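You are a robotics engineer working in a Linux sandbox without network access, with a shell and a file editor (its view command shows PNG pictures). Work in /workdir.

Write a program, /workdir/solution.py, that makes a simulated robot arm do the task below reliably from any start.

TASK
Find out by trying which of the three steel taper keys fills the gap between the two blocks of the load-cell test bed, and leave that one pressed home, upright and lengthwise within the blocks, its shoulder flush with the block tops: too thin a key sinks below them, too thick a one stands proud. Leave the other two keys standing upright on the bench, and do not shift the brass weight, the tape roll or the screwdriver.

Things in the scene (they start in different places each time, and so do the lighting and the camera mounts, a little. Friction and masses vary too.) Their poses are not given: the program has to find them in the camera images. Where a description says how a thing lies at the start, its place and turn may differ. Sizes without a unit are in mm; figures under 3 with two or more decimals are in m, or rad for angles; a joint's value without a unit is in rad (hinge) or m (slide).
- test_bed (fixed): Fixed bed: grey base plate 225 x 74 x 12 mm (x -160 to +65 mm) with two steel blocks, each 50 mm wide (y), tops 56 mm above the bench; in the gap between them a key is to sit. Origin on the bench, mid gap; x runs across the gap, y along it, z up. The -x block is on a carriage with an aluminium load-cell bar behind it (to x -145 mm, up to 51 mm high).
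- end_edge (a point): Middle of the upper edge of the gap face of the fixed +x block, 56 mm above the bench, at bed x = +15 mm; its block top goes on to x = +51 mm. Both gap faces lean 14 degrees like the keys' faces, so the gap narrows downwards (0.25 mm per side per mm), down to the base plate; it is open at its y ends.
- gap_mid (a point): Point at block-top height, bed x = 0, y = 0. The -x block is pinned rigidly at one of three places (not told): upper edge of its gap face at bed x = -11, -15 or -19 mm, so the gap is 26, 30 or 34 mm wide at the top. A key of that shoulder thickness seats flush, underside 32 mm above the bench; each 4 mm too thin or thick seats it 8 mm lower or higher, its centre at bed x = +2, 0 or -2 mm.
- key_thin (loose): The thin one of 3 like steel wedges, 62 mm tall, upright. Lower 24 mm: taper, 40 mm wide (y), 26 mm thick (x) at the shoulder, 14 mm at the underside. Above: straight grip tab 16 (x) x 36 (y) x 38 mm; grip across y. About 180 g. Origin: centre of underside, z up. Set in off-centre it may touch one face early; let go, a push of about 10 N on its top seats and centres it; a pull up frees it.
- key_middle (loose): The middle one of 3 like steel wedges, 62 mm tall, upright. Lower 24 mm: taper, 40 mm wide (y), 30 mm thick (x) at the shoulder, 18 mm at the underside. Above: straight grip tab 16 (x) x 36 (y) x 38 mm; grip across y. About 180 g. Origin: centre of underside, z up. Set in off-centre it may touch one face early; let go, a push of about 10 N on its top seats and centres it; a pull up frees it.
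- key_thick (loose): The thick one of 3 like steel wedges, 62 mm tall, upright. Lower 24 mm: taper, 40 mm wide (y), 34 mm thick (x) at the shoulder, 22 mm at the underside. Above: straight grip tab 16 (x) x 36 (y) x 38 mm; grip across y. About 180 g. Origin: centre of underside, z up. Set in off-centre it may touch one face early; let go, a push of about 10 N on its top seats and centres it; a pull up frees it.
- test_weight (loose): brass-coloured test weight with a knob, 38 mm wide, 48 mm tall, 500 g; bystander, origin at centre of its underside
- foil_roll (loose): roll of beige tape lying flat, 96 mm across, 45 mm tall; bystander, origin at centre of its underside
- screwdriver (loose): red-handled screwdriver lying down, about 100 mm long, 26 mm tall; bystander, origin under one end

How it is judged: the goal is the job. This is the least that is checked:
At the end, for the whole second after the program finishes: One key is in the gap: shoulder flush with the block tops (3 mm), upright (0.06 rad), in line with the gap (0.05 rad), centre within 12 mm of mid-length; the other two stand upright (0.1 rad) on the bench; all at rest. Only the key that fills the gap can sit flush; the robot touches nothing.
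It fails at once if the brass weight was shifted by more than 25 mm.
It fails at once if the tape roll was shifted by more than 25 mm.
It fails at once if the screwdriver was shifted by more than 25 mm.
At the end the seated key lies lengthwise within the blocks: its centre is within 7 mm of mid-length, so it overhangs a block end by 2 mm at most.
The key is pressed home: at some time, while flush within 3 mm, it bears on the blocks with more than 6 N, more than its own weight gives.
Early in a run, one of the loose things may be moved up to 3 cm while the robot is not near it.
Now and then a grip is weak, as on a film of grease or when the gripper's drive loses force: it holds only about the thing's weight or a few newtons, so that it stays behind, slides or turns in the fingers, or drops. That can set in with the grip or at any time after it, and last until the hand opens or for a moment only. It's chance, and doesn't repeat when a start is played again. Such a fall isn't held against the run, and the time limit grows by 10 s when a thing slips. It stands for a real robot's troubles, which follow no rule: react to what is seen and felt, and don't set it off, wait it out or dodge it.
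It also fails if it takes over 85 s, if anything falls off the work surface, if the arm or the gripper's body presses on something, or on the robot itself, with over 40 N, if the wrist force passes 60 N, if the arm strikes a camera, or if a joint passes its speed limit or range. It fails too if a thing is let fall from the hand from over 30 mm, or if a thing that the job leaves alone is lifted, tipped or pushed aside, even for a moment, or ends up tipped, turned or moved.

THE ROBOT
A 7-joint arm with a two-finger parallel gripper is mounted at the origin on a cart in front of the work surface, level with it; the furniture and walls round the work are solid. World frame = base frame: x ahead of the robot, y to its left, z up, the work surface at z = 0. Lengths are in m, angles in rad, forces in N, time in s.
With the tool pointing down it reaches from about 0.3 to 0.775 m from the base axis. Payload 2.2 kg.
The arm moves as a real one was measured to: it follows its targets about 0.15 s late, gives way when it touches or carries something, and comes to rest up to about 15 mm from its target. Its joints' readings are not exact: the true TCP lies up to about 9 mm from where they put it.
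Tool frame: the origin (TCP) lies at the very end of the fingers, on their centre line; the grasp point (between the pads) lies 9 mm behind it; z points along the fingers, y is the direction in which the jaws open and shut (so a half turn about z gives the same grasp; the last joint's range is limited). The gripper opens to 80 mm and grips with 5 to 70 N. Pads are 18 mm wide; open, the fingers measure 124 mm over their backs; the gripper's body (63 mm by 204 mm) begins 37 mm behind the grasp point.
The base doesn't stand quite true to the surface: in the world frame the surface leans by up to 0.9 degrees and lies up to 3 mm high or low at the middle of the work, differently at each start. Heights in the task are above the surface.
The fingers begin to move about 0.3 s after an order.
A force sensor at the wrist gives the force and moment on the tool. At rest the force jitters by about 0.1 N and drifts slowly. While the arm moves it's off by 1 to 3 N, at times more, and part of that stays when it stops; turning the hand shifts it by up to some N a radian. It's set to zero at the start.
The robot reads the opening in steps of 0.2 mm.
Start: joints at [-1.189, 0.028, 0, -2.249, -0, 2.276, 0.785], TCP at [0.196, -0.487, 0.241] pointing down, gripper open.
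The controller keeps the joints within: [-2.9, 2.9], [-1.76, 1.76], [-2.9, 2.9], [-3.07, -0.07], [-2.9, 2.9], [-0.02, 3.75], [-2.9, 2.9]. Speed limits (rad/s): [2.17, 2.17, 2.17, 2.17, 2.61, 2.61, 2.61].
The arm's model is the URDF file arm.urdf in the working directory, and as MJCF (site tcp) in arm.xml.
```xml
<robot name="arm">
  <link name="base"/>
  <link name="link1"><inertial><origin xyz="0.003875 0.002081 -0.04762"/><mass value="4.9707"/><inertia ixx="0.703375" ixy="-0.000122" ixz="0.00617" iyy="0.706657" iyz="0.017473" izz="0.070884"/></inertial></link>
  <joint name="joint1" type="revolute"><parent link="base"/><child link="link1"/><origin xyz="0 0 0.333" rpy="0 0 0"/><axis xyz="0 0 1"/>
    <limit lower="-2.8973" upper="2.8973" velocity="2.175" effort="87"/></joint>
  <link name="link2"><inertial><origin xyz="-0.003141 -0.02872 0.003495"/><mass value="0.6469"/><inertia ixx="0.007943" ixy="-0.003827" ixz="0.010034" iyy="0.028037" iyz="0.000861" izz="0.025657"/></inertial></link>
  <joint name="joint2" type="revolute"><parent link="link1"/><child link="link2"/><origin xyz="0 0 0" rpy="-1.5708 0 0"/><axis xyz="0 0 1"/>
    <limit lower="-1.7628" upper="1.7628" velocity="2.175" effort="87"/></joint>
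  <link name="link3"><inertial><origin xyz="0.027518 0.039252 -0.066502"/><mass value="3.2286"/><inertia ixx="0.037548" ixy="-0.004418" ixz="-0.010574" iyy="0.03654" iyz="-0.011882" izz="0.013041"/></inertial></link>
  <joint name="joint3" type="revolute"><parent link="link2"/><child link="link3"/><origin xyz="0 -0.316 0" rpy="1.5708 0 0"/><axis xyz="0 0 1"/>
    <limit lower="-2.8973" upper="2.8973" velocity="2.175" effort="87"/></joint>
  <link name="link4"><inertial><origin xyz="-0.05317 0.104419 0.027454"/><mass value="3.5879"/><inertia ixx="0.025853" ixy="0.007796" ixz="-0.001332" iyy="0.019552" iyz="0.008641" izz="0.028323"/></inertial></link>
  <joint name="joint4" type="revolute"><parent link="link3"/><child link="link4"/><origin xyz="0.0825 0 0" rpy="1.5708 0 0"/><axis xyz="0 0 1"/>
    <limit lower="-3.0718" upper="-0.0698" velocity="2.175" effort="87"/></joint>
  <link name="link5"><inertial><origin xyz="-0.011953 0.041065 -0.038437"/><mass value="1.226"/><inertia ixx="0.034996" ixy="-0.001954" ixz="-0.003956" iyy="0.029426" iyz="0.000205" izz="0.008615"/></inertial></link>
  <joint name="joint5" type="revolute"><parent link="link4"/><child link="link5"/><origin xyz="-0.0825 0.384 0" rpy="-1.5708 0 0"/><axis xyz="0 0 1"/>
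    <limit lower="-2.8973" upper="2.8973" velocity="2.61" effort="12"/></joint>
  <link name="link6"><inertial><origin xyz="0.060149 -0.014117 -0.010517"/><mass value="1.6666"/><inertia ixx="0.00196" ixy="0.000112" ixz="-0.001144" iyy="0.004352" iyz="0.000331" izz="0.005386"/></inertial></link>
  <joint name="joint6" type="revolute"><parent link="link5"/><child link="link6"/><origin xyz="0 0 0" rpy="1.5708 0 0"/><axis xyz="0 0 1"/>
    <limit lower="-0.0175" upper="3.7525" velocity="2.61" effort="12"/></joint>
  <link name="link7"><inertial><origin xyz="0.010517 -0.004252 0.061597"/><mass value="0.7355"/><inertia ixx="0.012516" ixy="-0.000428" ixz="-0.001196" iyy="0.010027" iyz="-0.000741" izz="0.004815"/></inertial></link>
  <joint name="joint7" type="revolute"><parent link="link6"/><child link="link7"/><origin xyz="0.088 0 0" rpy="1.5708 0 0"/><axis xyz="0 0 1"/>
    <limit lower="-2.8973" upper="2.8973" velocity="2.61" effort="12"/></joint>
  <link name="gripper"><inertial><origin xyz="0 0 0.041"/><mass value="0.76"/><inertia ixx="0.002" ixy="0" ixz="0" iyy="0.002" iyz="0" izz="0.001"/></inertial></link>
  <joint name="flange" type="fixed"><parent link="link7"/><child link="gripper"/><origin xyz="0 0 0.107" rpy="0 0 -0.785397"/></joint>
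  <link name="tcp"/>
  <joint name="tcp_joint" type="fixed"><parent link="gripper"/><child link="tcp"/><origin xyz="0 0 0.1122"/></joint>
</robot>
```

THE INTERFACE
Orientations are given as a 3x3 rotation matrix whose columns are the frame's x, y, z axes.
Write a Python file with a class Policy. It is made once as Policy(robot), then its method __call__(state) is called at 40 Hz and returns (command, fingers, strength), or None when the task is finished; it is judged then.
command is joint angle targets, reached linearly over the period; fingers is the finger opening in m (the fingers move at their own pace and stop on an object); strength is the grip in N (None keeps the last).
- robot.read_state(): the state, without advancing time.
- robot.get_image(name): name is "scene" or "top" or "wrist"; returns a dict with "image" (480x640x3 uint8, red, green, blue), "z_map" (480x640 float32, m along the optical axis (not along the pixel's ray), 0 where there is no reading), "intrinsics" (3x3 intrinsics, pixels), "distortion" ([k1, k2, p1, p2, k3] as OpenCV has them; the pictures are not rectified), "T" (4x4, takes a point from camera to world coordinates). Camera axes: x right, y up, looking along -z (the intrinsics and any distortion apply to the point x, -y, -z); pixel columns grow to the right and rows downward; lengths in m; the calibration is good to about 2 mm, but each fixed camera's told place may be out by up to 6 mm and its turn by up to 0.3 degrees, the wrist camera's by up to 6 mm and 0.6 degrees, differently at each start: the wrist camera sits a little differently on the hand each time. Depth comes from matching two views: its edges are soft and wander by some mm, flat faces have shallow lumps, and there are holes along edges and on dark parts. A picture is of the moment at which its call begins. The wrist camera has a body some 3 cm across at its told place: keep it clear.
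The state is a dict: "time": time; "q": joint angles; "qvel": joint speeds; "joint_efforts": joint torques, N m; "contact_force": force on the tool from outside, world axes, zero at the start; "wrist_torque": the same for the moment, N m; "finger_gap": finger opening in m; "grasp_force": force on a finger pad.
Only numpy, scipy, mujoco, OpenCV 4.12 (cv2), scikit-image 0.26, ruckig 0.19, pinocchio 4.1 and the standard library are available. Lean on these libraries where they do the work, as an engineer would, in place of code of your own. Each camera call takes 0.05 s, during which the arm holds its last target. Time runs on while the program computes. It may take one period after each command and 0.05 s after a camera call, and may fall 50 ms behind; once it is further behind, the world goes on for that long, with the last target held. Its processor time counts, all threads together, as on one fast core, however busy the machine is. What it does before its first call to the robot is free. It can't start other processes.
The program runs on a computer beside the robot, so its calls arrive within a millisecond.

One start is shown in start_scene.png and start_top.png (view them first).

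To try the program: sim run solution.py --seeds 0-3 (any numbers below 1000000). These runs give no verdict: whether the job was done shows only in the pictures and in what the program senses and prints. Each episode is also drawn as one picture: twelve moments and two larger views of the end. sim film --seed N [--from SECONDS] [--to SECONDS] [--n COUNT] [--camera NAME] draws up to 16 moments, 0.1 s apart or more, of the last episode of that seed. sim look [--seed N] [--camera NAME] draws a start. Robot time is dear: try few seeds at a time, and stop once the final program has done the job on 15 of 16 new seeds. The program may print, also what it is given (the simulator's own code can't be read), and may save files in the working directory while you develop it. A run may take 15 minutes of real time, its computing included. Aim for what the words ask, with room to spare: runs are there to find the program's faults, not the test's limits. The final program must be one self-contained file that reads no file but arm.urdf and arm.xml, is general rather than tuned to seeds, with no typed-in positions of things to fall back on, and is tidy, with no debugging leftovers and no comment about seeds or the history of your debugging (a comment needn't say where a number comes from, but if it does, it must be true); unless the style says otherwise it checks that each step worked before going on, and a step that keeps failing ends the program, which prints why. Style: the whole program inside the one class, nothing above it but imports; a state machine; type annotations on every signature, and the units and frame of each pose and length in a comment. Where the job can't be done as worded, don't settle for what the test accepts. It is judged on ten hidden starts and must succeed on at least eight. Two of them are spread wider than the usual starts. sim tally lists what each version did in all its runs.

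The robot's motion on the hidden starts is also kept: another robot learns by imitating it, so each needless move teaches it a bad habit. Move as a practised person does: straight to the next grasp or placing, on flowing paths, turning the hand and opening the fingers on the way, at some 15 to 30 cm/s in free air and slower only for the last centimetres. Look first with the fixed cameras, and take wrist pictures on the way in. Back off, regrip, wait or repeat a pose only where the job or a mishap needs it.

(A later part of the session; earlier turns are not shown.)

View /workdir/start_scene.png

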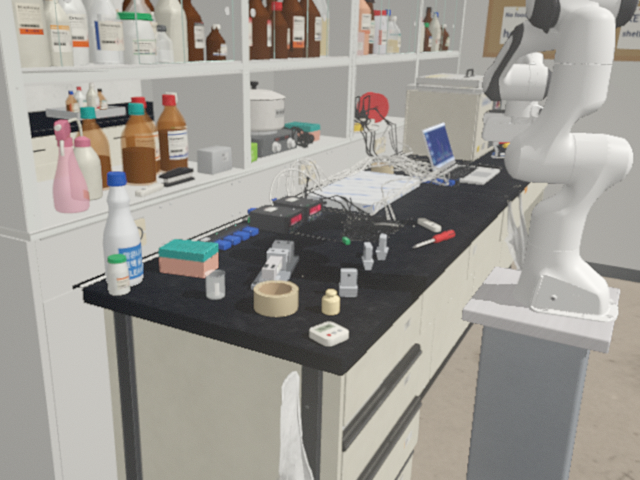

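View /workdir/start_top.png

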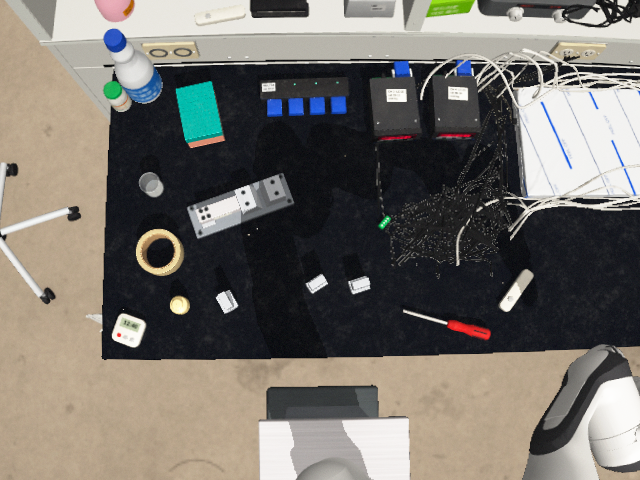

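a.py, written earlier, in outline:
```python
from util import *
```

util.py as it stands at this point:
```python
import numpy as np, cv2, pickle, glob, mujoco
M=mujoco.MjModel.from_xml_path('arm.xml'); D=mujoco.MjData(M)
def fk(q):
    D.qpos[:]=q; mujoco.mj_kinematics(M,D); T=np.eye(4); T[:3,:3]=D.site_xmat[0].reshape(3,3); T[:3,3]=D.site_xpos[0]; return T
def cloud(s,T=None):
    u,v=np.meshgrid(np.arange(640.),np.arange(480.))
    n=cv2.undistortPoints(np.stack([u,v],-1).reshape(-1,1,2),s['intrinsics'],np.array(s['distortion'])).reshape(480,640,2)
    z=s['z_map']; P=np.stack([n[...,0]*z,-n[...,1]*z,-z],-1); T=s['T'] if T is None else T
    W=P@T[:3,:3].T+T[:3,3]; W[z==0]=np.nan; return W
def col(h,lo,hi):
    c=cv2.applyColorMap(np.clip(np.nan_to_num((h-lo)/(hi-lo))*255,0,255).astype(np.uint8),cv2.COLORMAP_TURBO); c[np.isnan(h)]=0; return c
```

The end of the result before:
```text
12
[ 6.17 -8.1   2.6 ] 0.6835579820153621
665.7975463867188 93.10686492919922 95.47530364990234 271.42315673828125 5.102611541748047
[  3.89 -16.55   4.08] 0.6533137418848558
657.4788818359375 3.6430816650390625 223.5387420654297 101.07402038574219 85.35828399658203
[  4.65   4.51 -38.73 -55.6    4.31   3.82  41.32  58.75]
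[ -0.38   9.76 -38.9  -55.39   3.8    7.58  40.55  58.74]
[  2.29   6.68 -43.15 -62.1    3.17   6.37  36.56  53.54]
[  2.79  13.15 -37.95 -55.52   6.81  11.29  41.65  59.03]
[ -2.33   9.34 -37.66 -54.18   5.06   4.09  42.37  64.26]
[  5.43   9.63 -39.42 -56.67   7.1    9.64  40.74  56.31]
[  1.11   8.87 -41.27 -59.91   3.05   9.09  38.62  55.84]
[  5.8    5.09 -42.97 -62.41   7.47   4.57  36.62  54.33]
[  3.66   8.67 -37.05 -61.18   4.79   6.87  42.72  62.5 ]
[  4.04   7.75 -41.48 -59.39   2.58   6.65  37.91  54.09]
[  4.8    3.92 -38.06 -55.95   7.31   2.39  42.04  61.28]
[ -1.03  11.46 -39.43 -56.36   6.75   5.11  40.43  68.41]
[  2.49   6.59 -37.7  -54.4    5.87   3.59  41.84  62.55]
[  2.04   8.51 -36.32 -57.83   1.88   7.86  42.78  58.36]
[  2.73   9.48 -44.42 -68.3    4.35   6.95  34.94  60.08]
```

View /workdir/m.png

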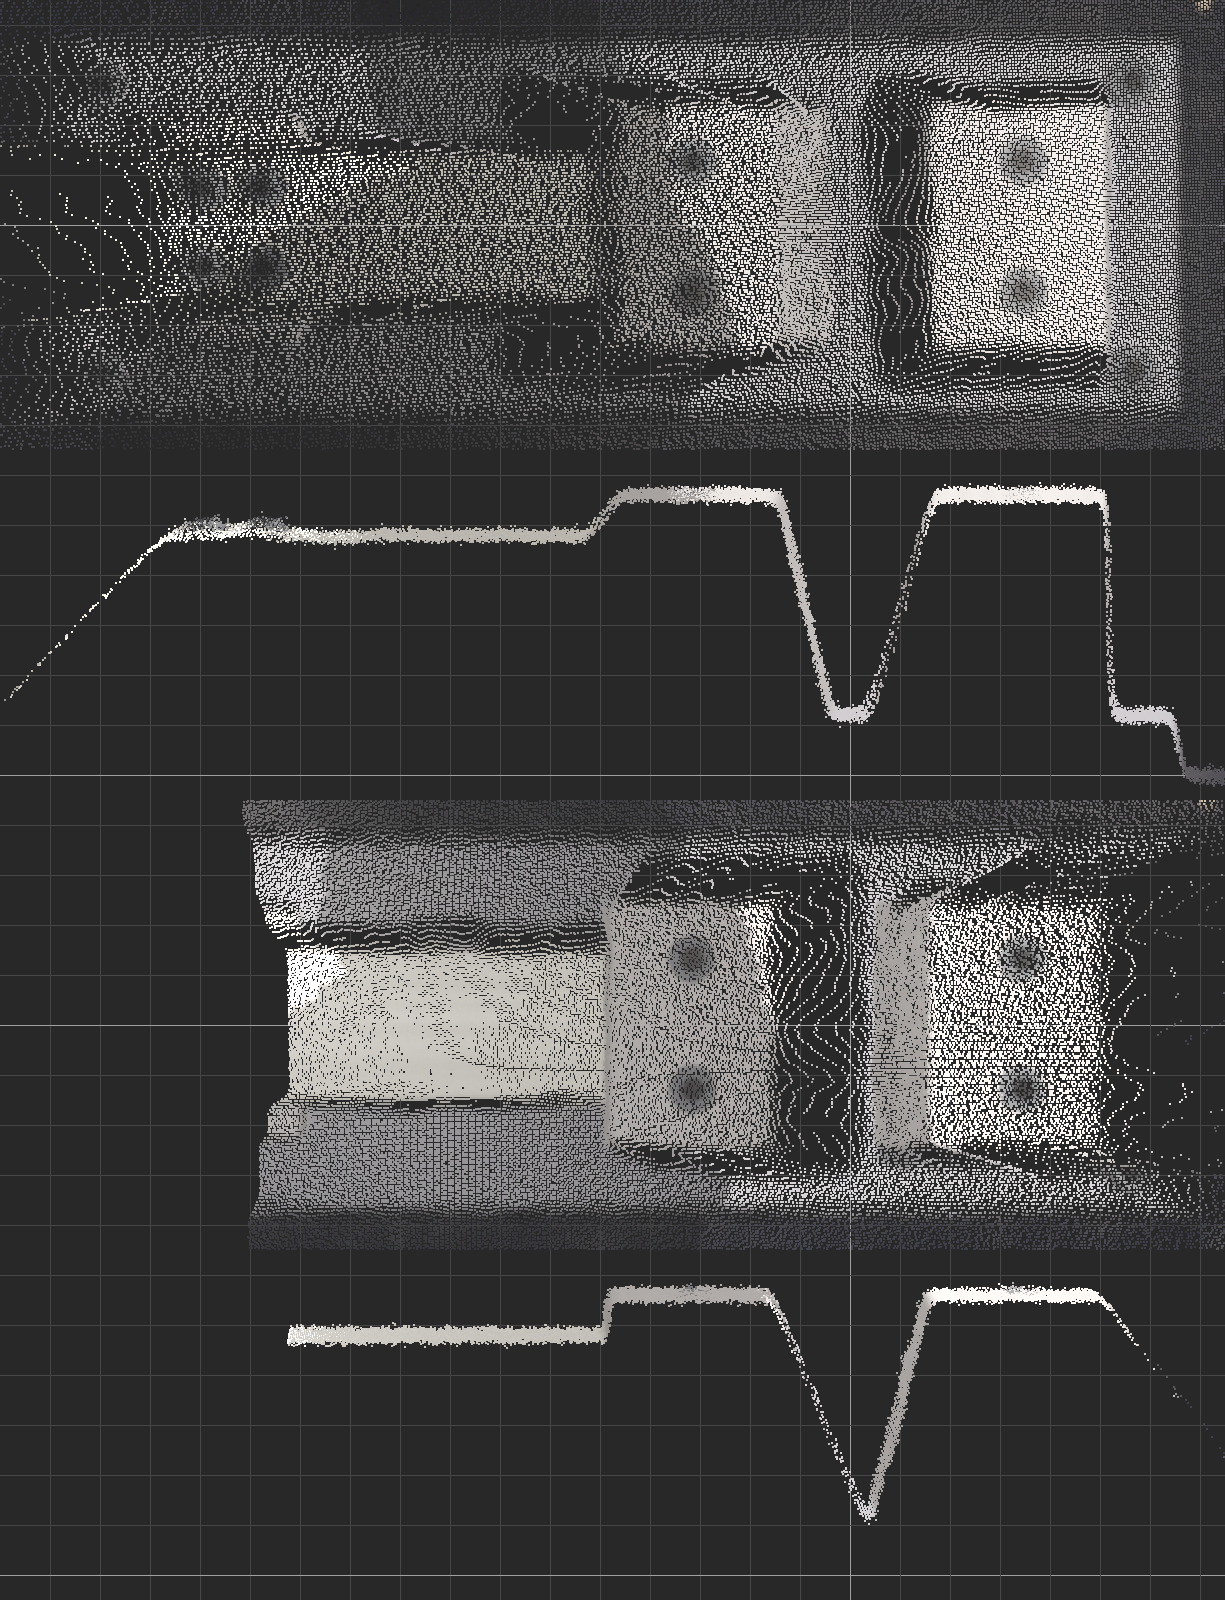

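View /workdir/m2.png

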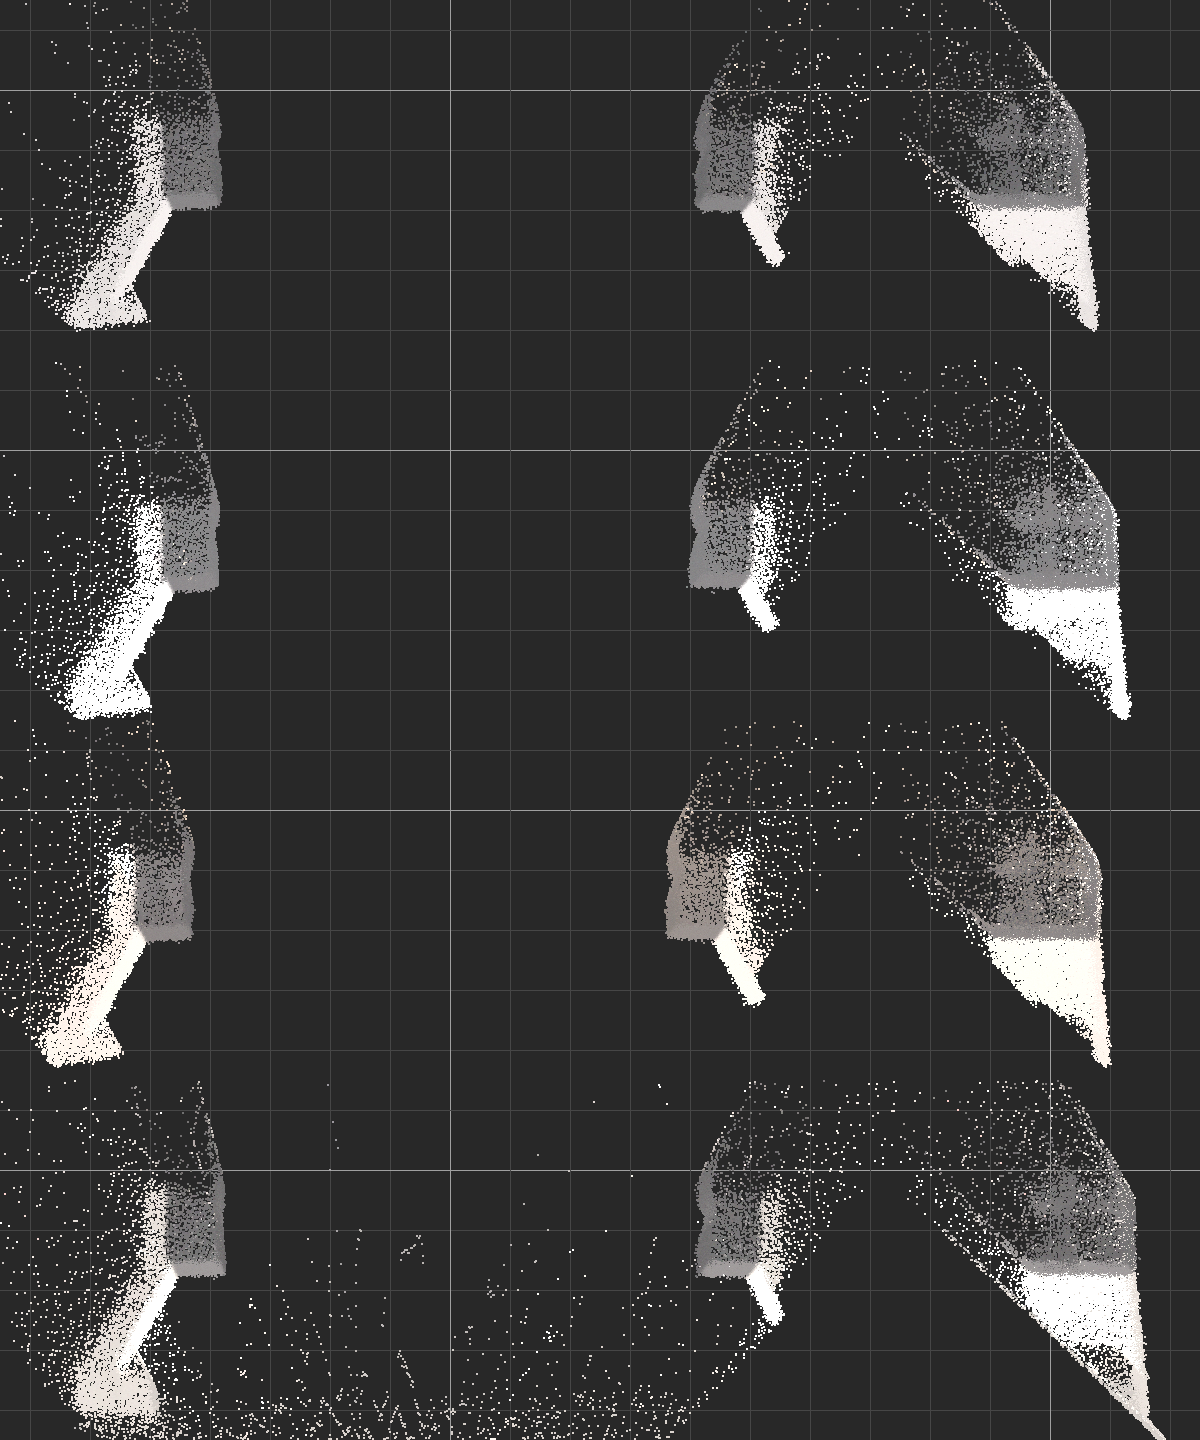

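```bash
cd /workdir; cat > solution.py <<'E'
"""Seat the taper key that fills the gap of the load-cell test bed."""
import itertools
from collections import deque
from typing import Any, Generator, Optional

import cv2
import mujoco
import numpy as np
import ruckig
from scipy import ndimage, optimize, special
from scipy.spatial.transform import Rotation


class Policy:
    THICKNESS = (0.026, 0.030, 0.034)  # m
    SHOULDER, KEY_TOP, BLOCK_TOP, SEAT = 0.024, 0.062, 0.056, 0.032
    FACES = np.array([[4, 5, 6, 7], [0, 1, 5, 4], [1, 2, 6, 5], [2, 3, 7, 6], [3, 0, 4, 7], [3, 2, 1, 0]])

    def __init__(self, robot: Any) -> None:
        cv2.setNumThreads(1)
        self.robot = robot
        self.rays = {}

    #PERCEPTION
E
cat > perc.txt <<'E'
    # ------------------------------------------------------------------ geometry

    @staticmethod
    def _frame(position: Any = (0, 0, 0), turn: Any = (0, 0, 0)) -> np.ndarray:
        """4x4 frame from a position (m) and a rotation vector (rad)."""
        frame = np.eye(4)
        frame[:3, :3] = cv2.Rodrigues(np.array(turn, float))[0]
        frame[:3, 3] = position
        return frame

    @staticmethod
    def _apply(frame: np.ndarray, points: np.ndarray) -> np.ndarray:
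        """Points (m) given in `frame`, expressed in its parent."""
        return points @ frame[:3, :3].T + frame[:3, 3]

    @staticmethod
    def _local(frame: np.ndarray, points: np.ndarray) -> np.ndarray:
        """Points (m) given in the parent of `frame`, expressed in it."""
        return (points - frame[:3, 3]) @ frame[:3, :3]

    @staticmethod
    def _solid(*parts: tuple) -> np.ndarray:
        """Corners (parts x 8 x 3, m) of frusta, each a lower and an upper (x0, x1, y0, y1, z)."""
        return np.array([[corner for x0, x1, y0, y1, z in part
                          for corner in ((x0, y0, z), (x1, y0, z), (x1, y1, z), (x0, y1, z))]
                         for part in parts])

    def _key_solid(self, thickness: float) -> np.ndarray:
        """Taper and tab of a key with that shoulder thickness (m, key frame)."""
        half = thickness / 2
        return self._solid(
            ((0.006 - half, half - 0.006, -0.02, 0.02, 0), (-half, half, -0.02, 0.02, self.SHOULDER)),
            ((-0.008, 0.008, -0.018, 0.018, self.SHOULDER), (-0.008, 0.008, -0.018, 0.018, self.KEY_TOP)))

    def _bed_solid(self, gap: float) -> np.ndarray:
        """Plate, fixed block, pinned block and load cell for that gap width (m, bed frame)."""
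        edge = 0.015 - gap
        return self._solid(
            ((-0.16, 0.065, -0.037, 0.037, 0), (-0.16, 0.065, -0.037, 0.037, 0.012)),
            ((0.004, 0.051, -0.025, 0.025, 0.012), (0.015, 0.051, -0.025, 0.025, self.BLOCK_TOP)),
            ((edge - 0.035, edge + 0.011, -0.025, 0.025, 0.012),
             (edge - 0.035, edge, -0.025, 0.025, self.BLOCK_TOP)),
            ((-0.143, edge - 0.03, -0.015, 0.015, 0.012), (-0.143, edge - 0.03, -0.015, 0.015, 0.048)))

    def _planes(self, solid: np.ndarray) -> np.ndarray:
        """Outward face planes (parts x 6 x 4): unit normal and offset (m), in the solid's frame."""
        quads = solid[:, self.FACES]
        normals = np.cross(quads[:, :, 2] - quads[:, :, 0], quads[:, :, 3] - quads[:, :, 1])
        normals /= np.linalg.norm(normals, axis=-1, keepdims=True)
        return np.concatenate([normals, -(normals * quads[:, :, 0]).sum(-1, keepdims=True)], -1)

    @staticmethod
    def _distance(planes: np.ndarray, points: np.ndarray) -> np.ndarray:
        """Signed distance (m) of points (n x 3, m, solid's frame) from a solid."""
        return (planes[..., :3] @ points.T + planes[..., 3:]).max(1).min(0)

    # ------------------------------------------------------------------ pictures

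    def _cloud(self, name: str, shot: dict, step: int) -> np.ndarray:
        """World point (m) of every `step`-th pixel; NaN where there is no depth."""
        if name not in self.rays:
            pixels = np.stack(np.meshgrid(np.arange(0.0, 640, step), np.arange(0.0, 480, step)), -1)
            flat = cv2.undistortPoints(pixels.reshape(-1, 1, 2), shot["intrinsics"],
                                       np.array(shot["distortion"])).reshape(pixels.shape)
            self.rays[name] = np.dstack([flat[..., 0], -flat[..., 1], -np.ones(flat.shape[:2])])
        depth = shot["z_map"][::step, ::step]
        return self._apply(shot["T"], self.rays[name] * np.where(depth > 0, depth, np.nan)[..., None])

    def _project(self, shot: dict, points: np.ndarray) -> np.ndarray:
        """Pixel column and row of world points (m)."""
        seen = self._local(shot["T"], points)
        flat = seen[..., :2] * (1, -1) / np.maximum(-seen[..., 2:], 1e-3)
        radius2 = np.minimum((flat ** 2).sum(-1, keepdims=True), 1.5)
        k1, k2, _, _, k3 = shot["distortion"]
        flat *= 1 + radius2 * (k1 + radius2 * (k2 + radius2 * k3))
        return flat * np.diag(shot["intrinsics"])[:2] + shot["intrinsics"][:2, 2]

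    def _sample(self, shot: dict, layer: np.ndarray, points: np.ndarray) -> np.ndarray:
        """Values of a picture layer where a 2-D array of world points (m) appears in it."""
        return cv2.remap(layer, self._project(shot, points).astype(np.float32), None, cv2.INTER_LINEAR)

    def _bench_frame(self, points: np.ndarray) -> Optional[np.ndarray]:
        """Frame (world) whose xy plane is the bench, from world points (m); None if too few lie on it."""
        points = points[np.abs(points[:, 2]) < 0.03]
        if len(points) < 200:
            return None
        terms = np.c_[points[:, :2], np.ones(len(points))]
        plane = np.array([0, 0, np.median(points[:, 2])])
        for band in (0.008, 0.005, 0.004, 0.003):
            near = np.abs(terms @ plane - points[:, 2]) < band
            plane = np.linalg.lstsq(terms[near], points[near, 2], rcond=None)[0]
        return self._frame((0, 0, plane[2]), (plane[1], -plane[0], 0))

    # ------------------------------------------------------------------ top camera

    def _find_bed(self, shot: dict, bench: np.ndarray, height: np.ndarray,
                  metal: np.ndarray) -> tuple[np.ndarray, float]:
        """Bed frame (bench frame) and gap width (m) from the top picture."""
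        cell = 0.004  # m
        xs, ys = np.meshgrid(np.arange(0.15, 0.95, cell), np.arange(-0.55, 0.55, cell), indexing="ij")
        grid = self._apply(bench, np.dstack([xs, ys, np.full_like(xs, 0.04)]))
        relief = self._sample(shot, (metal * (0.02 + np.clip(height, 0, 0.056))).astype(np.float32), grid)
        us, vs = np.meshgrid(*[np.arange(-34, 35) * cell] * 2, indexing="ij")
        best = (-np.inf, np.eye(4))
        for yaw in np.radians(np.arange(0, 360, 6)):
            x = us * np.cos(yaw) + vs * np.sin(yaw) - 0.048  # m, bed frame
            y = np.abs(vs * np.cos(yaw) - us * np.sin(yaw))
            kernel = (0.032 * ((np.abs(x + 0.048) < 0.112) & (y < 0.037))
                      + 0.036 * ((np.abs(x + 0.096) < 0.046) & (y < 0.015))
                      + 0.044 * ((np.abs(np.abs(x) - 0.033) < 0.018) & (y < 0.025)))
            around = (np.abs(x + 0.048) < 0.125) & (y < 0.052)
            kernel = np.where(around, kernel - kernel[around].mean(), 0)
            match = cv2.filter2D(relief, -1, (kernel / np.linalg.norm(kernel)).astype(np.float32),
                                 borderType=cv2.BORDER_CONSTANT)
            peak = np.unravel_index(match.argmax(), match.shape)
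            if match[peak] > best[0]:
                best = (match[peak], self._frame((xs[peak], ys[peak], 0), (0, 0, yaw)) @ self._frame((0.048, 0, 0)))
        # Each block top has two dark screws, 18 mm behind its gap edge and 13 mm to either side.
        grey = shot["image"].astype(np.float32).mean(-1)
        spots = cv2.GaussianBlur(cv2.morphologyEx(grey, cv2.MORPH_BLACKHAT, np.ones((5, 5))), (0, 0), 0.8)

        def darkness(trials: np.ndarray) -> np.ndarray:
            """Sum over the screws for rows of x, y (m), yaw (rad) from the rough bed frame, and gap (m)."""
            x, y, yaw, gap = trials.reshape(-1, 4).T[..., None]
            along, across = 0.033 - np.array([0, 0, 1, 1]) * (gap + 0.036), np.array([1, -1, 1, -1]) * 0.013
            screws = np.dstack([x + along * np.cos(yaw) - across * np.sin(yaw),
                                y + along * np.sin(yaw) + across * np.cos(yaw),
                                np.full_like(along, self.BLOCK_TOP)])
            pixels = self._project(shot, self._apply(bench @ best[1], screws))
            return np.sqrt(ndimage.map_coordinates(spots, pixels.T[::-1], order=1)).sum(0)

        offsets = np.arange(-0.012, 0.0121, 0.0015)
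        trials = np.stack(np.meshgrid(offsets, offsets, np.linspace(-0.12, 0.12, 9), self.THICKNESS), -1)
        found = trials.reshape(-1, 4)[darkness(trials).argmax()]
        screws = []
        for along, across in itertools.product((0.033, -0.003 - found[3]), (0.013, -0.013)):
            patch = np.dstack(np.meshgrid(*[np.linspace(-0.005, 0.005, 21)] * 2, [0.0])).reshape(21, 21, 3)
            patch += self._apply(self._frame((*found[:2], 0), (0, 0, found[2])),
                                 np.array([along, across, self.BLOCK_TOP]))
            weight = self._sample(shot, spots, self._apply(bench @ best[1], patch))
            weight = np.maximum(weight - weight.max() / 2, 1e-6)[..., None]
            screws.append((patch * weight).sum((0, 1)) / weight.sum())
        fixed, pinned = np.mean(screws[:2], 0), np.mean(screws[2:], 0)
        span = fixed - pinned
        bed = best[1] @ self._frame((*fixed[:2], 0), (0, 0, np.arctan2(span[1], span[0]))) @ self._frame((-0.033, 0, 0))
        return bed, float(np.linalg.norm(span) - 0.036)

    def _fit_key_outline(self, shot: dict, bench: np.ndarray, spot: np.ndarray) -> tuple[np.ndarray, float, float]:
        """Match a drawn key to the top picture near `spot` (m, bench frame).

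        Returns its frame (bench frame), its thickness (m) and the relative misfit.
        """
        centre = self._project(shot, self._apply(bench, np.array([*spot, 0.04]))).round().astype(int)
        offsets = np.stack(np.meshgrid(*[np.arange(-17, 18)] * 2), -1).reshape(-1, 2)
        pixels = np.clip(centre + offsets[np.hypot(*offsets.T) < 17.5], 0, (639, 479))
        grey = shot["image"][pixels[:, 1], pixels[:, 0]].mean(-1)
        dark, light = np.percentile(grey, (25, 97))
        grey = (grey - dark) / (light - dark)
        usual = np.tile([1, 0.6, 0.6, 0.6, 0.6], 2)  # brightness of tops and sides

        def misfit(guess: np.ndarray) -> np.ndarray:
            """Brightness errors for x, y (mm, from the spot), yaw (rad) and thickness (mm)."""
            frame = bench @ self._frame((*(spot + guess[:2] / 1000), 0), (0, 0, guess[2]))
            quads = self._project(shot, self._apply(frame, self._key_solid(guess[3] / 1000)))
            quads = quads[:, self.FACES[:5]].reshape(10, 4, 2)
            sides = np.roll(quads, -1, 1) - quads
            inward = sides[..., ::-1] * (1, -1) / (np.linalg.norm(sides, axis=-1, keepdims=True) + 1e-9)
            within = np.tanh((inward @ pixels.T - (inward * quads).sum(-1, keepdims=True)) / 0.7) / 2
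            cover = np.maximum(within[:, :2] + within[:, 2:], 0).prod(1)
            cover[:5] *= np.maximum(1 - cover[5:].sum(0), 0)
            shade = np.linalg.solve(cover @ cover.T + 2 * np.eye(10), cover @ grey + 2 * usual)
            return np.r_[shade @ cover - grey, 2 ** 0.5 * (shade - usual)]

        rough = [optimize.least_squares(misfit, np.array([0, 0, yaw, 30.0]), x_scale=(1, 1, 0.05, 1), max_nfev=4)
                 for yaw in np.arange(4) * np.pi / 4]
        fit = optimize.least_squares(misfit, rough[int(np.argmin([r.cost for r in rough]))].x,
                                     x_scale=(1, 1, 0.05, 1), ftol=1e-3, max_nfev=12)
        frame = self._frame((*(spot + fit.x[:2] / 1000), 0), (0, 0, fit.x[2]))
        return frame, fit.x[3] / 1000, 2 * fit.cost / (grey ** 2).sum()

    def _read_top(self, shot: dict) -> tuple:
        cloud = self._cloud("top", shot, 1)
        reach = np.hypot(cloud[..., 0], cloud[..., 1])
        work = (cloud[..., 0] > 0.2) & (reach < 0.85) & (np.abs(cloud[..., 1]) < 0.5)
        bench = self._bench_frame(cloud[work][::7])
        cloud = self._local(bench, cloud)
        height = cv2.medianBlur(np.nan_to_num(cloud[..., 2]).astype(np.float32), 3)
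        _, saturation, value = cv2.split(cv2.cvtColor(shot["image"], cv2.COLOR_RGB2HSV))
        metal = (value > 75) & (saturation < 60)
        bed, gap = self._find_bed(shot, bench, height, metal & (height > -0.02))
        on_bed = (np.abs(self._local(bed, cloud)[..., :2] + (0.048, 0)) < (0.115, 0.04)).all(-1)
        labels, count = ndimage.label(work & metal & ~on_bed & (height > 0.035))
        found = []
        for label, box in enumerate(ndimage.find_objects(labels), 1):
            points = cloud[box][labels[box] == label]
            if not 40 < len(points) < 500:
                continue
            top = np.percentile(points[:, 2], 90)
            spot = np.median(points[:, :2], 0)
            around = np.abs(np.hypot(*(cloud[work][:, :2] - spot).T) - 0.035) < 0.005
            if abs(top - self.KEY_TOP) < 0.015 and np.median(cloud[work][around, 2]) < 0.025:
                found.append((*self._fit_key_outline(shot, bench, spot), top))
        return bench, bed, gap, found
E
cat perc.txt >> solution.py
cat > t_top.py <<'E'
from util import *
import time, solution
np.set_printoptions(precision=3,suppress=True,linewidth=200)
p=solution.Policy(None); out=[]
for f in sorted(glob.glob('data/p0*')):
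    d=pickle.load(open(f,'rb'))['top']; t=time.process_time(); bench,bed,gap,found=p._read_top(d); t=time.process_time()-t
    print(f'{t:.2f}',bed[:2,3],f'{np.arctan2(bed[1,0],bed[0,0]):.2f} gap {gap*1000:.1f}',[f'{a[1]*1000:.1f}/{a[2]:.3f}/{a[3]*1000:.0f}' for a in sorted(found,key=lambda a:a[1])], np.min([np.linalg.norm(a[0][:2,3]-b[0][:2,3]) for a in found for b in found if a is not b]).round(3))
    im=cv2.resize(d['image'][...,::-1],None,fx=2,fy=2,interpolation=cv2.INTER_CUBIC)
    for T,S in [(bed,p._bed_solid(gap))]+[(a[0],p._key_solid(a[1])) for a in found]:
        for q in p._project(d,p._apply(bench@T,S)): cv2.polylines(im,[((q[4:]*2+.5)*16).astype('i4')],True,(0,0,255),1,16,4)
    out.append(im[220:660,240:900])
cv2.imwrite('m.png',np.vstack([np.hstack(out[i:i+3]) for i in range(0,15,3)]))
E
OMP_NUM_THREADS=1 python t_top.py
```

View /workdir/m.png

```text
0.33 [ 0.679 -0.1  ] -1.86 gap 34.1 ['24.2/0.036/58', '28.5/0.022/57', '34.0/0.050/61'] 0.113
0.37 [ 0.488 -0.026] -1.51 gap 25.8 ['26.8/0.025/59', '29.7/0.024/55', '33.1/0.022/57', '36.9/0.124/49', '52.9/0.256/52'] 0.121
0.29 [0.656 0.021] -1.26 gap 30.0 ['24.6/0.034/55', '30.2/0.049/61', '34.1/0.033/55'] 0.189
0.35 [0.634 0.171] -1.72 gap 34.3 ['24.6/0.026/58', '29.9/0.026/58', '34.1/0.016/58', '70.2/0.452/47'] 0.082
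0.31 [0.677 0.094] -1.65 gap 33.8 ['25.1/0.024/57', '28.8/0.026/60', '34.0/0.024/57'] 0.105
0.29 [0.646 0.085] -1.87 gap 29.8 ['24.9/0.022/60', '29.6/0.028/59', '33.9/0.021/56'] 0.066
0.35 [0.642 0.028] -1.76 gap 26.0 ['25.3/0.023/56', '30.1/0.018/61', '34.2/0.028/57', '36.4/0.129/49'] 0.08
0.35 [0.573 0.007] -1.82 gap 34.1 ['24.4/0.029/59', '30.2/0.052/57', '34.1/0.008/59', '76.6/0.297/47'] 0.09
0.38 [0.677 0.033] -1.38 gap 30.3 ['25.4/0.030/58', '30.7/0.021/58', '33.7/0.029/63', '36.3/0.122/50', '53.0/0.534/48'] 0.083
0.34 [0.702 0.004] -1.37 gap 34.1 ['25.8/0.031/58', '30.0/0.020/59', '34.0/0.013/60', '35.7/0.116/50'] 0.089
0.29 [0.672 0.091] -1.90 gap 25.9 ['25.9/0.030/56', '29.7/0.023/56', '34.0/0.019/63'] 0.092
0.31 [0.67  0.181] -1.80 gap 29.6 ['25.0/0.026/58', '29.4/0.027/60', '33.6/0.024/59'] 0.131
0.30 [0.611 0.082] -1.31 gap 33.7 ['24.7/0.039/60', '28.7/0.027/61', '33.4/0.035/58'] 0.157
0.34 [0.659 0.033] -1.73 gap 29.9 ['25.2/0.017/61', '29.4/0.016/58', '34.0/0.013/58', '36.5/0.136/49'] 0.084
0.30 [0.709 0.086] -1.89 gap 33.8 ['24.4/0.034/58', '29.7/0.025/60', '33.8/0.015/63'] 0.13
```

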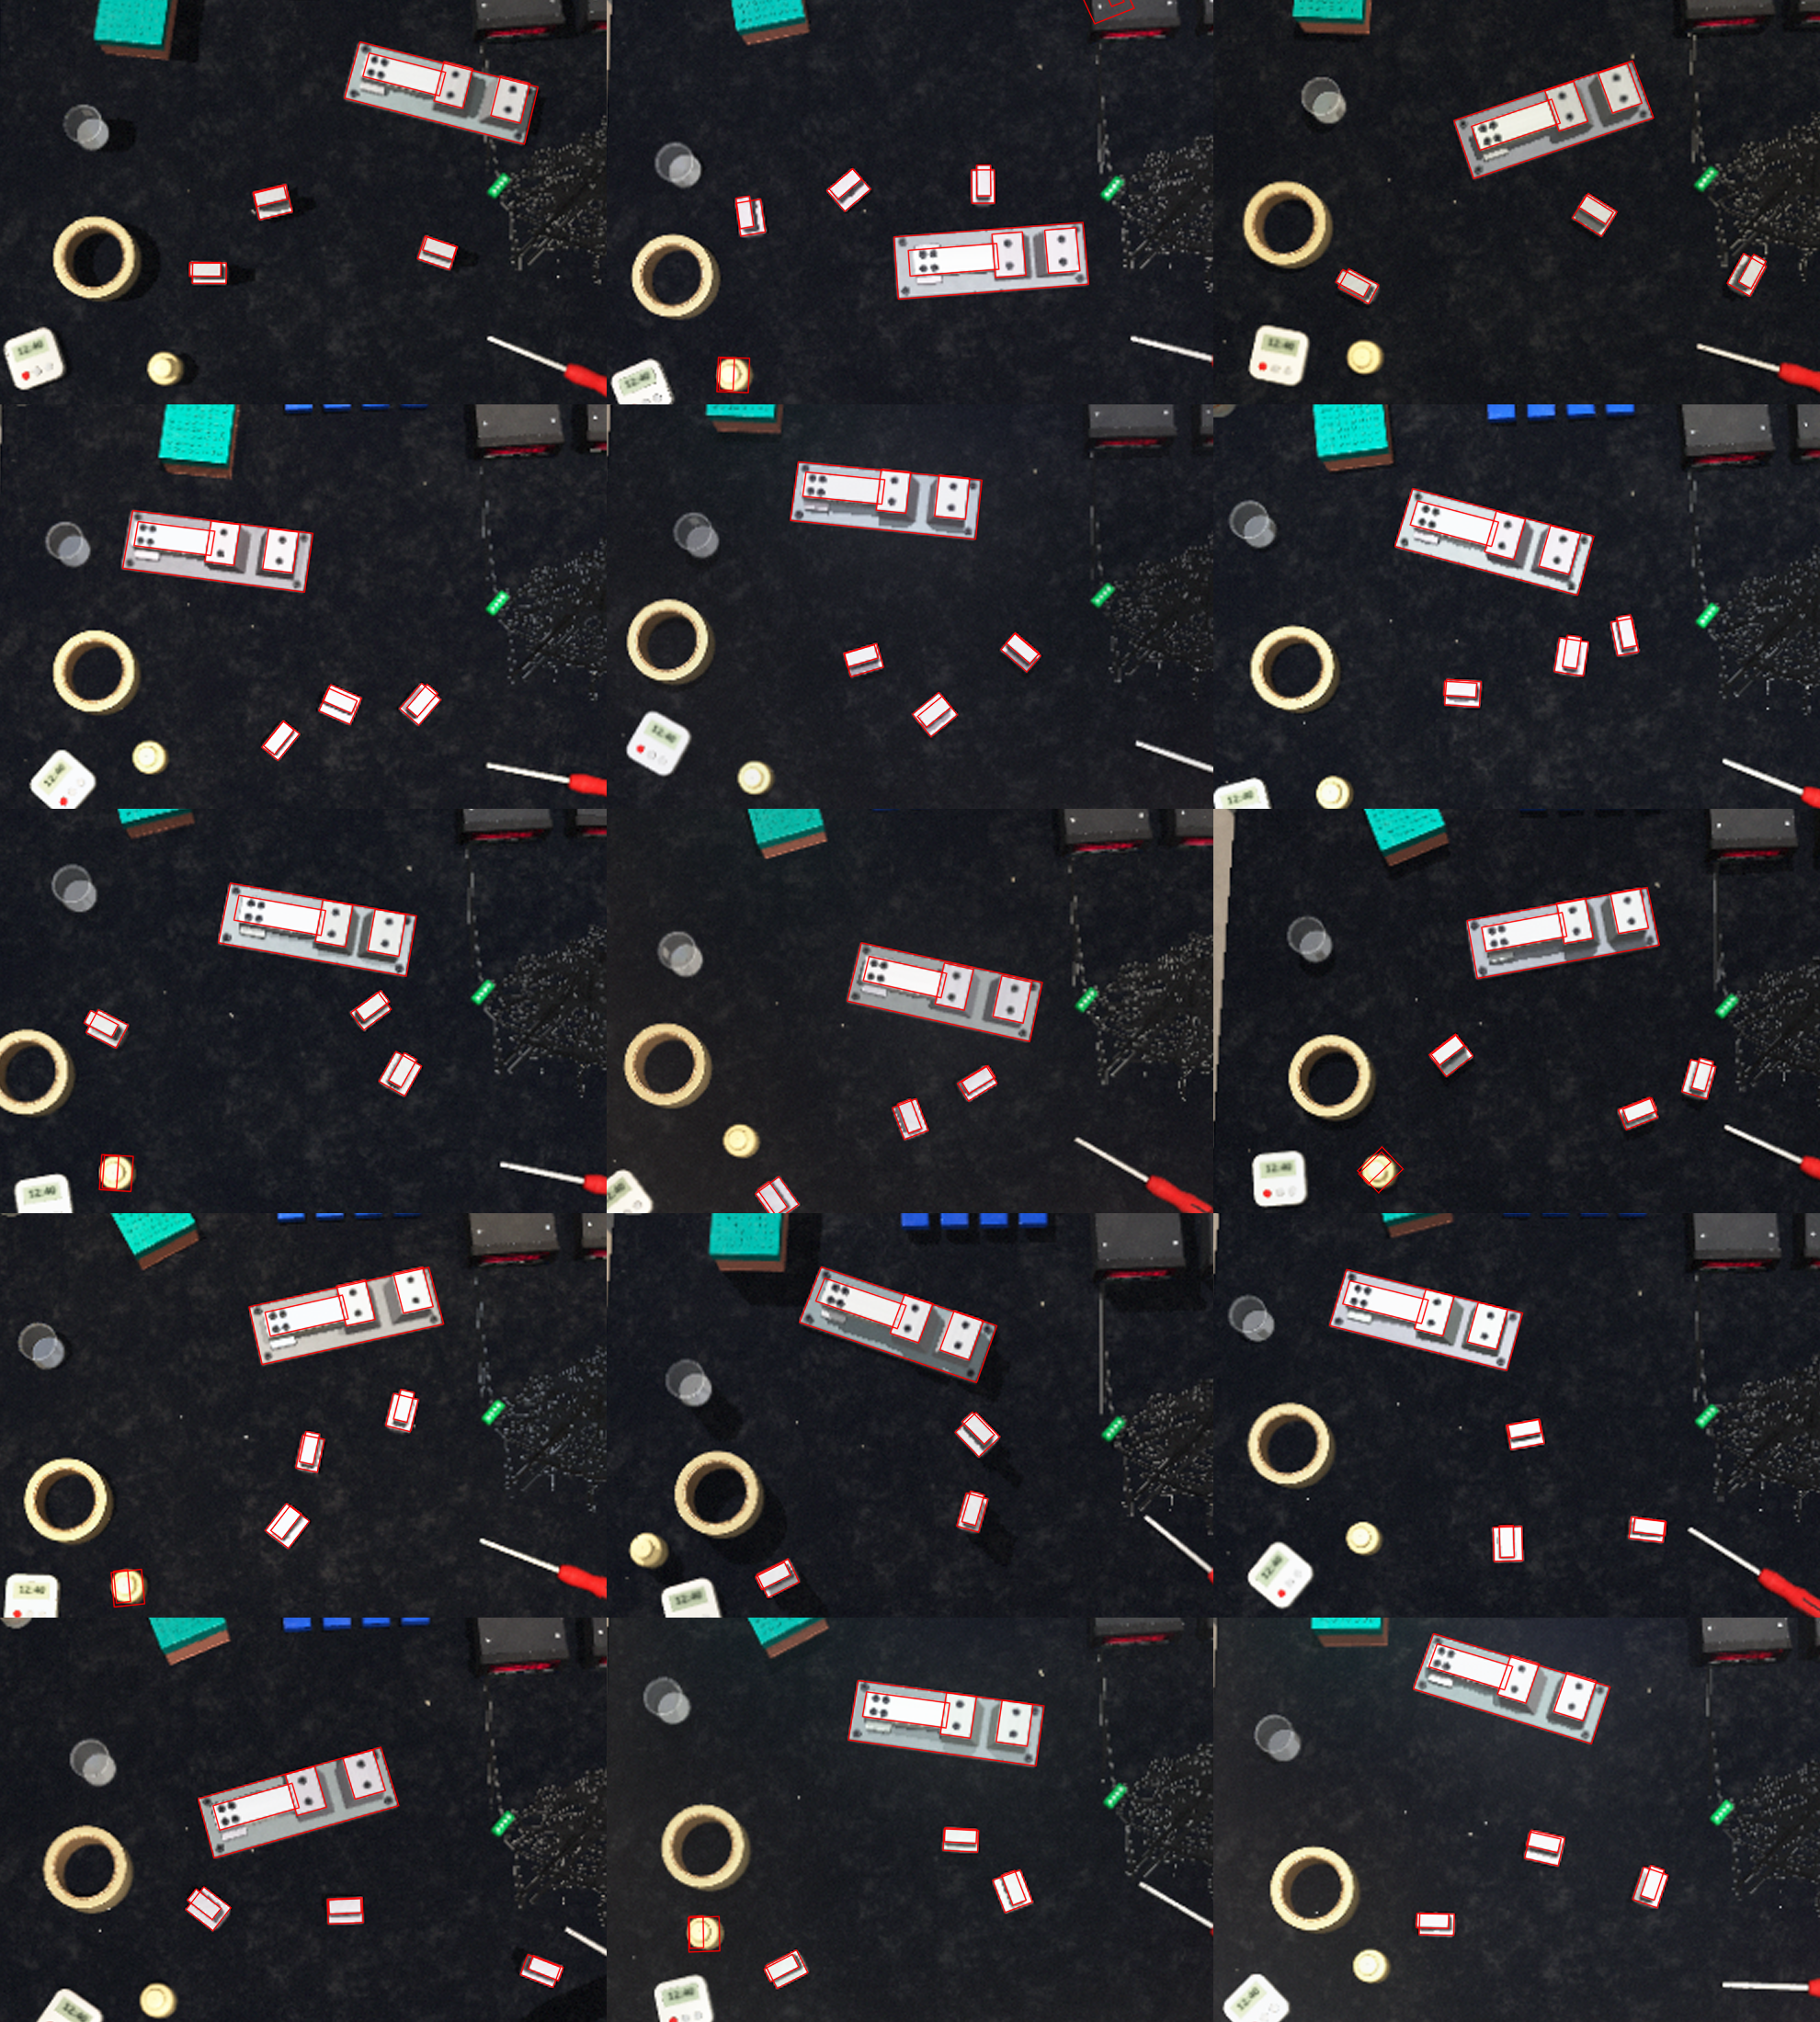

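```bash
cd /workdir; cat > a.py <<'E'
from util import *
import solution
np.set_printoptions(precision=2,suppress=True,linewidth=200)
p=solution.Policy(None); R=[]
S=[pickle.load(open(f,'rb')) for f in sorted(glob.glob('data/p0*'))]
S=[(d['wrist'],d['st']) for d in S]+[(d,d['st']) for d in pickle.load(open('data/p1.pk','rb'))[1][:8]]
for w,st in S:
    X=p._local(fk(st['q']),p._cloud('wrist',w,2))
    n=np.cross(X[4:,2:-2]-X[:-4,2:-2],X[2:-2,4:]-X[2:-2,:-4]); n/=np.linalg.norm(n,axis=-1,keepdims=True); X=X[2:-2,2:-2]*1000
    near=(abs(X[...,2]+12)<16)&(abs(X[...,0])<18)&(abs(abs(X[...,1])-43)<14)
    ledge=near&(n[...,2]<-.9); z=np.median(X[ledge,2])
    pad=near&(X[...,2]>z+2)&(X[...,2]<z+13)
    fr=pad&(n[...,0]>.9)
    a=pad&(n[...,1]>.8)&(X[...,1]<0); b=pad&(n[...,1]<-.8)&(X[...,1]>0)
    e=[np.percentile(X[ledge&(X[...,1]*s>0)&(abs(X[...,2]-z)<1.5),1]*s,5)*s for s in (-1,1)]
    R.append([z,np.median(X[fr,0]),np.median(X[a,1]),np.median(X[b,1]),np.mean(e),e[1]-e[0]]); print(np.array(R[-1]),ledge.sum(),fr.sum(),a.sum(),b.sum())
print(np.mean(R[:15],0),np.std(R[:15],0))
E
python a.py 2>&1 | grep -v -i warn; python -c "
import ruckig; print([a for a in dir(ruckig.Trajectory) if a[0]!='_'])"
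```

```text
[-18.72   4.6  -39.05  41.96   1.24  82.44] 533 519 116 176
[-22.01   9.96 -39.44  41.38   0.77  81.7 ] 592 545 225 334
[-20.44   7.01 -43.82  37.25  -3.49  82.64] 603 518 244 295
[-16.48  13.01 -38.46  42.43   1.88  82.02] 619 484 165 281
[-23.7    9.48 -37.94  42.97   2.3   81.94] 605 518 134 265
[-14.18   9.9  -40.03  41.42   0.67  82.69] 593 468 189 290
[-20.78   9.47 -41.85  39.26  -1.38  81.84] 624 435 138 164
[-16.36   5.33 -43.49  37.61  -2.96  82.37] 594 511 197 261
[-20.99   9.11 -37.51  43.27   2.83  81.95] 599 504 197 321
[-20.73   7.83 -42.14  38.86  -2.    81.9 ] 606 495 233 314
[-17.41   4.05 -38.47  42.53   1.8   82.64] 570 484 180 303
[-23.2   11.61 -39.85  40.65   0.35  81.95] 636 547 217 347
[-20.62   6.77 -38.03  42.5    2.11  81.48] 585 524 170 320
[-22.01   8.88 -37.06  43.83   3.16  82.14] 589 530 203 333
[-23.18  10.88 -44.84  35.76  -4.74  81.8 ] 599 530 246 333
[-20.36   7.02 -43.83  37.31  -3.24  82.41] 578 484 233 308
[-20.37   7.06 -43.55  36.83  -3.35  81.81] 591 533 248 310
[-20.35   7.   -43.42  36.96  -3.46  81.68] 618 528 233 300
[-20.31   6.98 -43.54  36.96  -3.35  81.84] 595 533 231 318
[-20.36   6.99 -43.53  36.96  -3.37  81.95] 595 525 235 310
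[-20.38   7.02 -43.48  36.91  -3.52  81.64] 602 522 244 316
[-20.34   7.05 -43.51  37.01  -3.28  81.6 ] 581 539 234 315
[-20.37   7.03 -43.5   36.89  -3.49  82.41] 583 512 256 312
[-20.05   8.53 -40.13  40.78   0.17  82.1 ] [2.74 2.49 2.41 2.38 2.4  0.36]
Traceback (most recent call last):
  File "<string>", line 2, in <module>
    import ruckig; print([a for a in dir(ruckig.Trajectory) if a[0]!='_'])
    ^^^^^^^^^^^^^
ImportError: libstdc++.so.6: cannot open shared object file: No such file or directory
```

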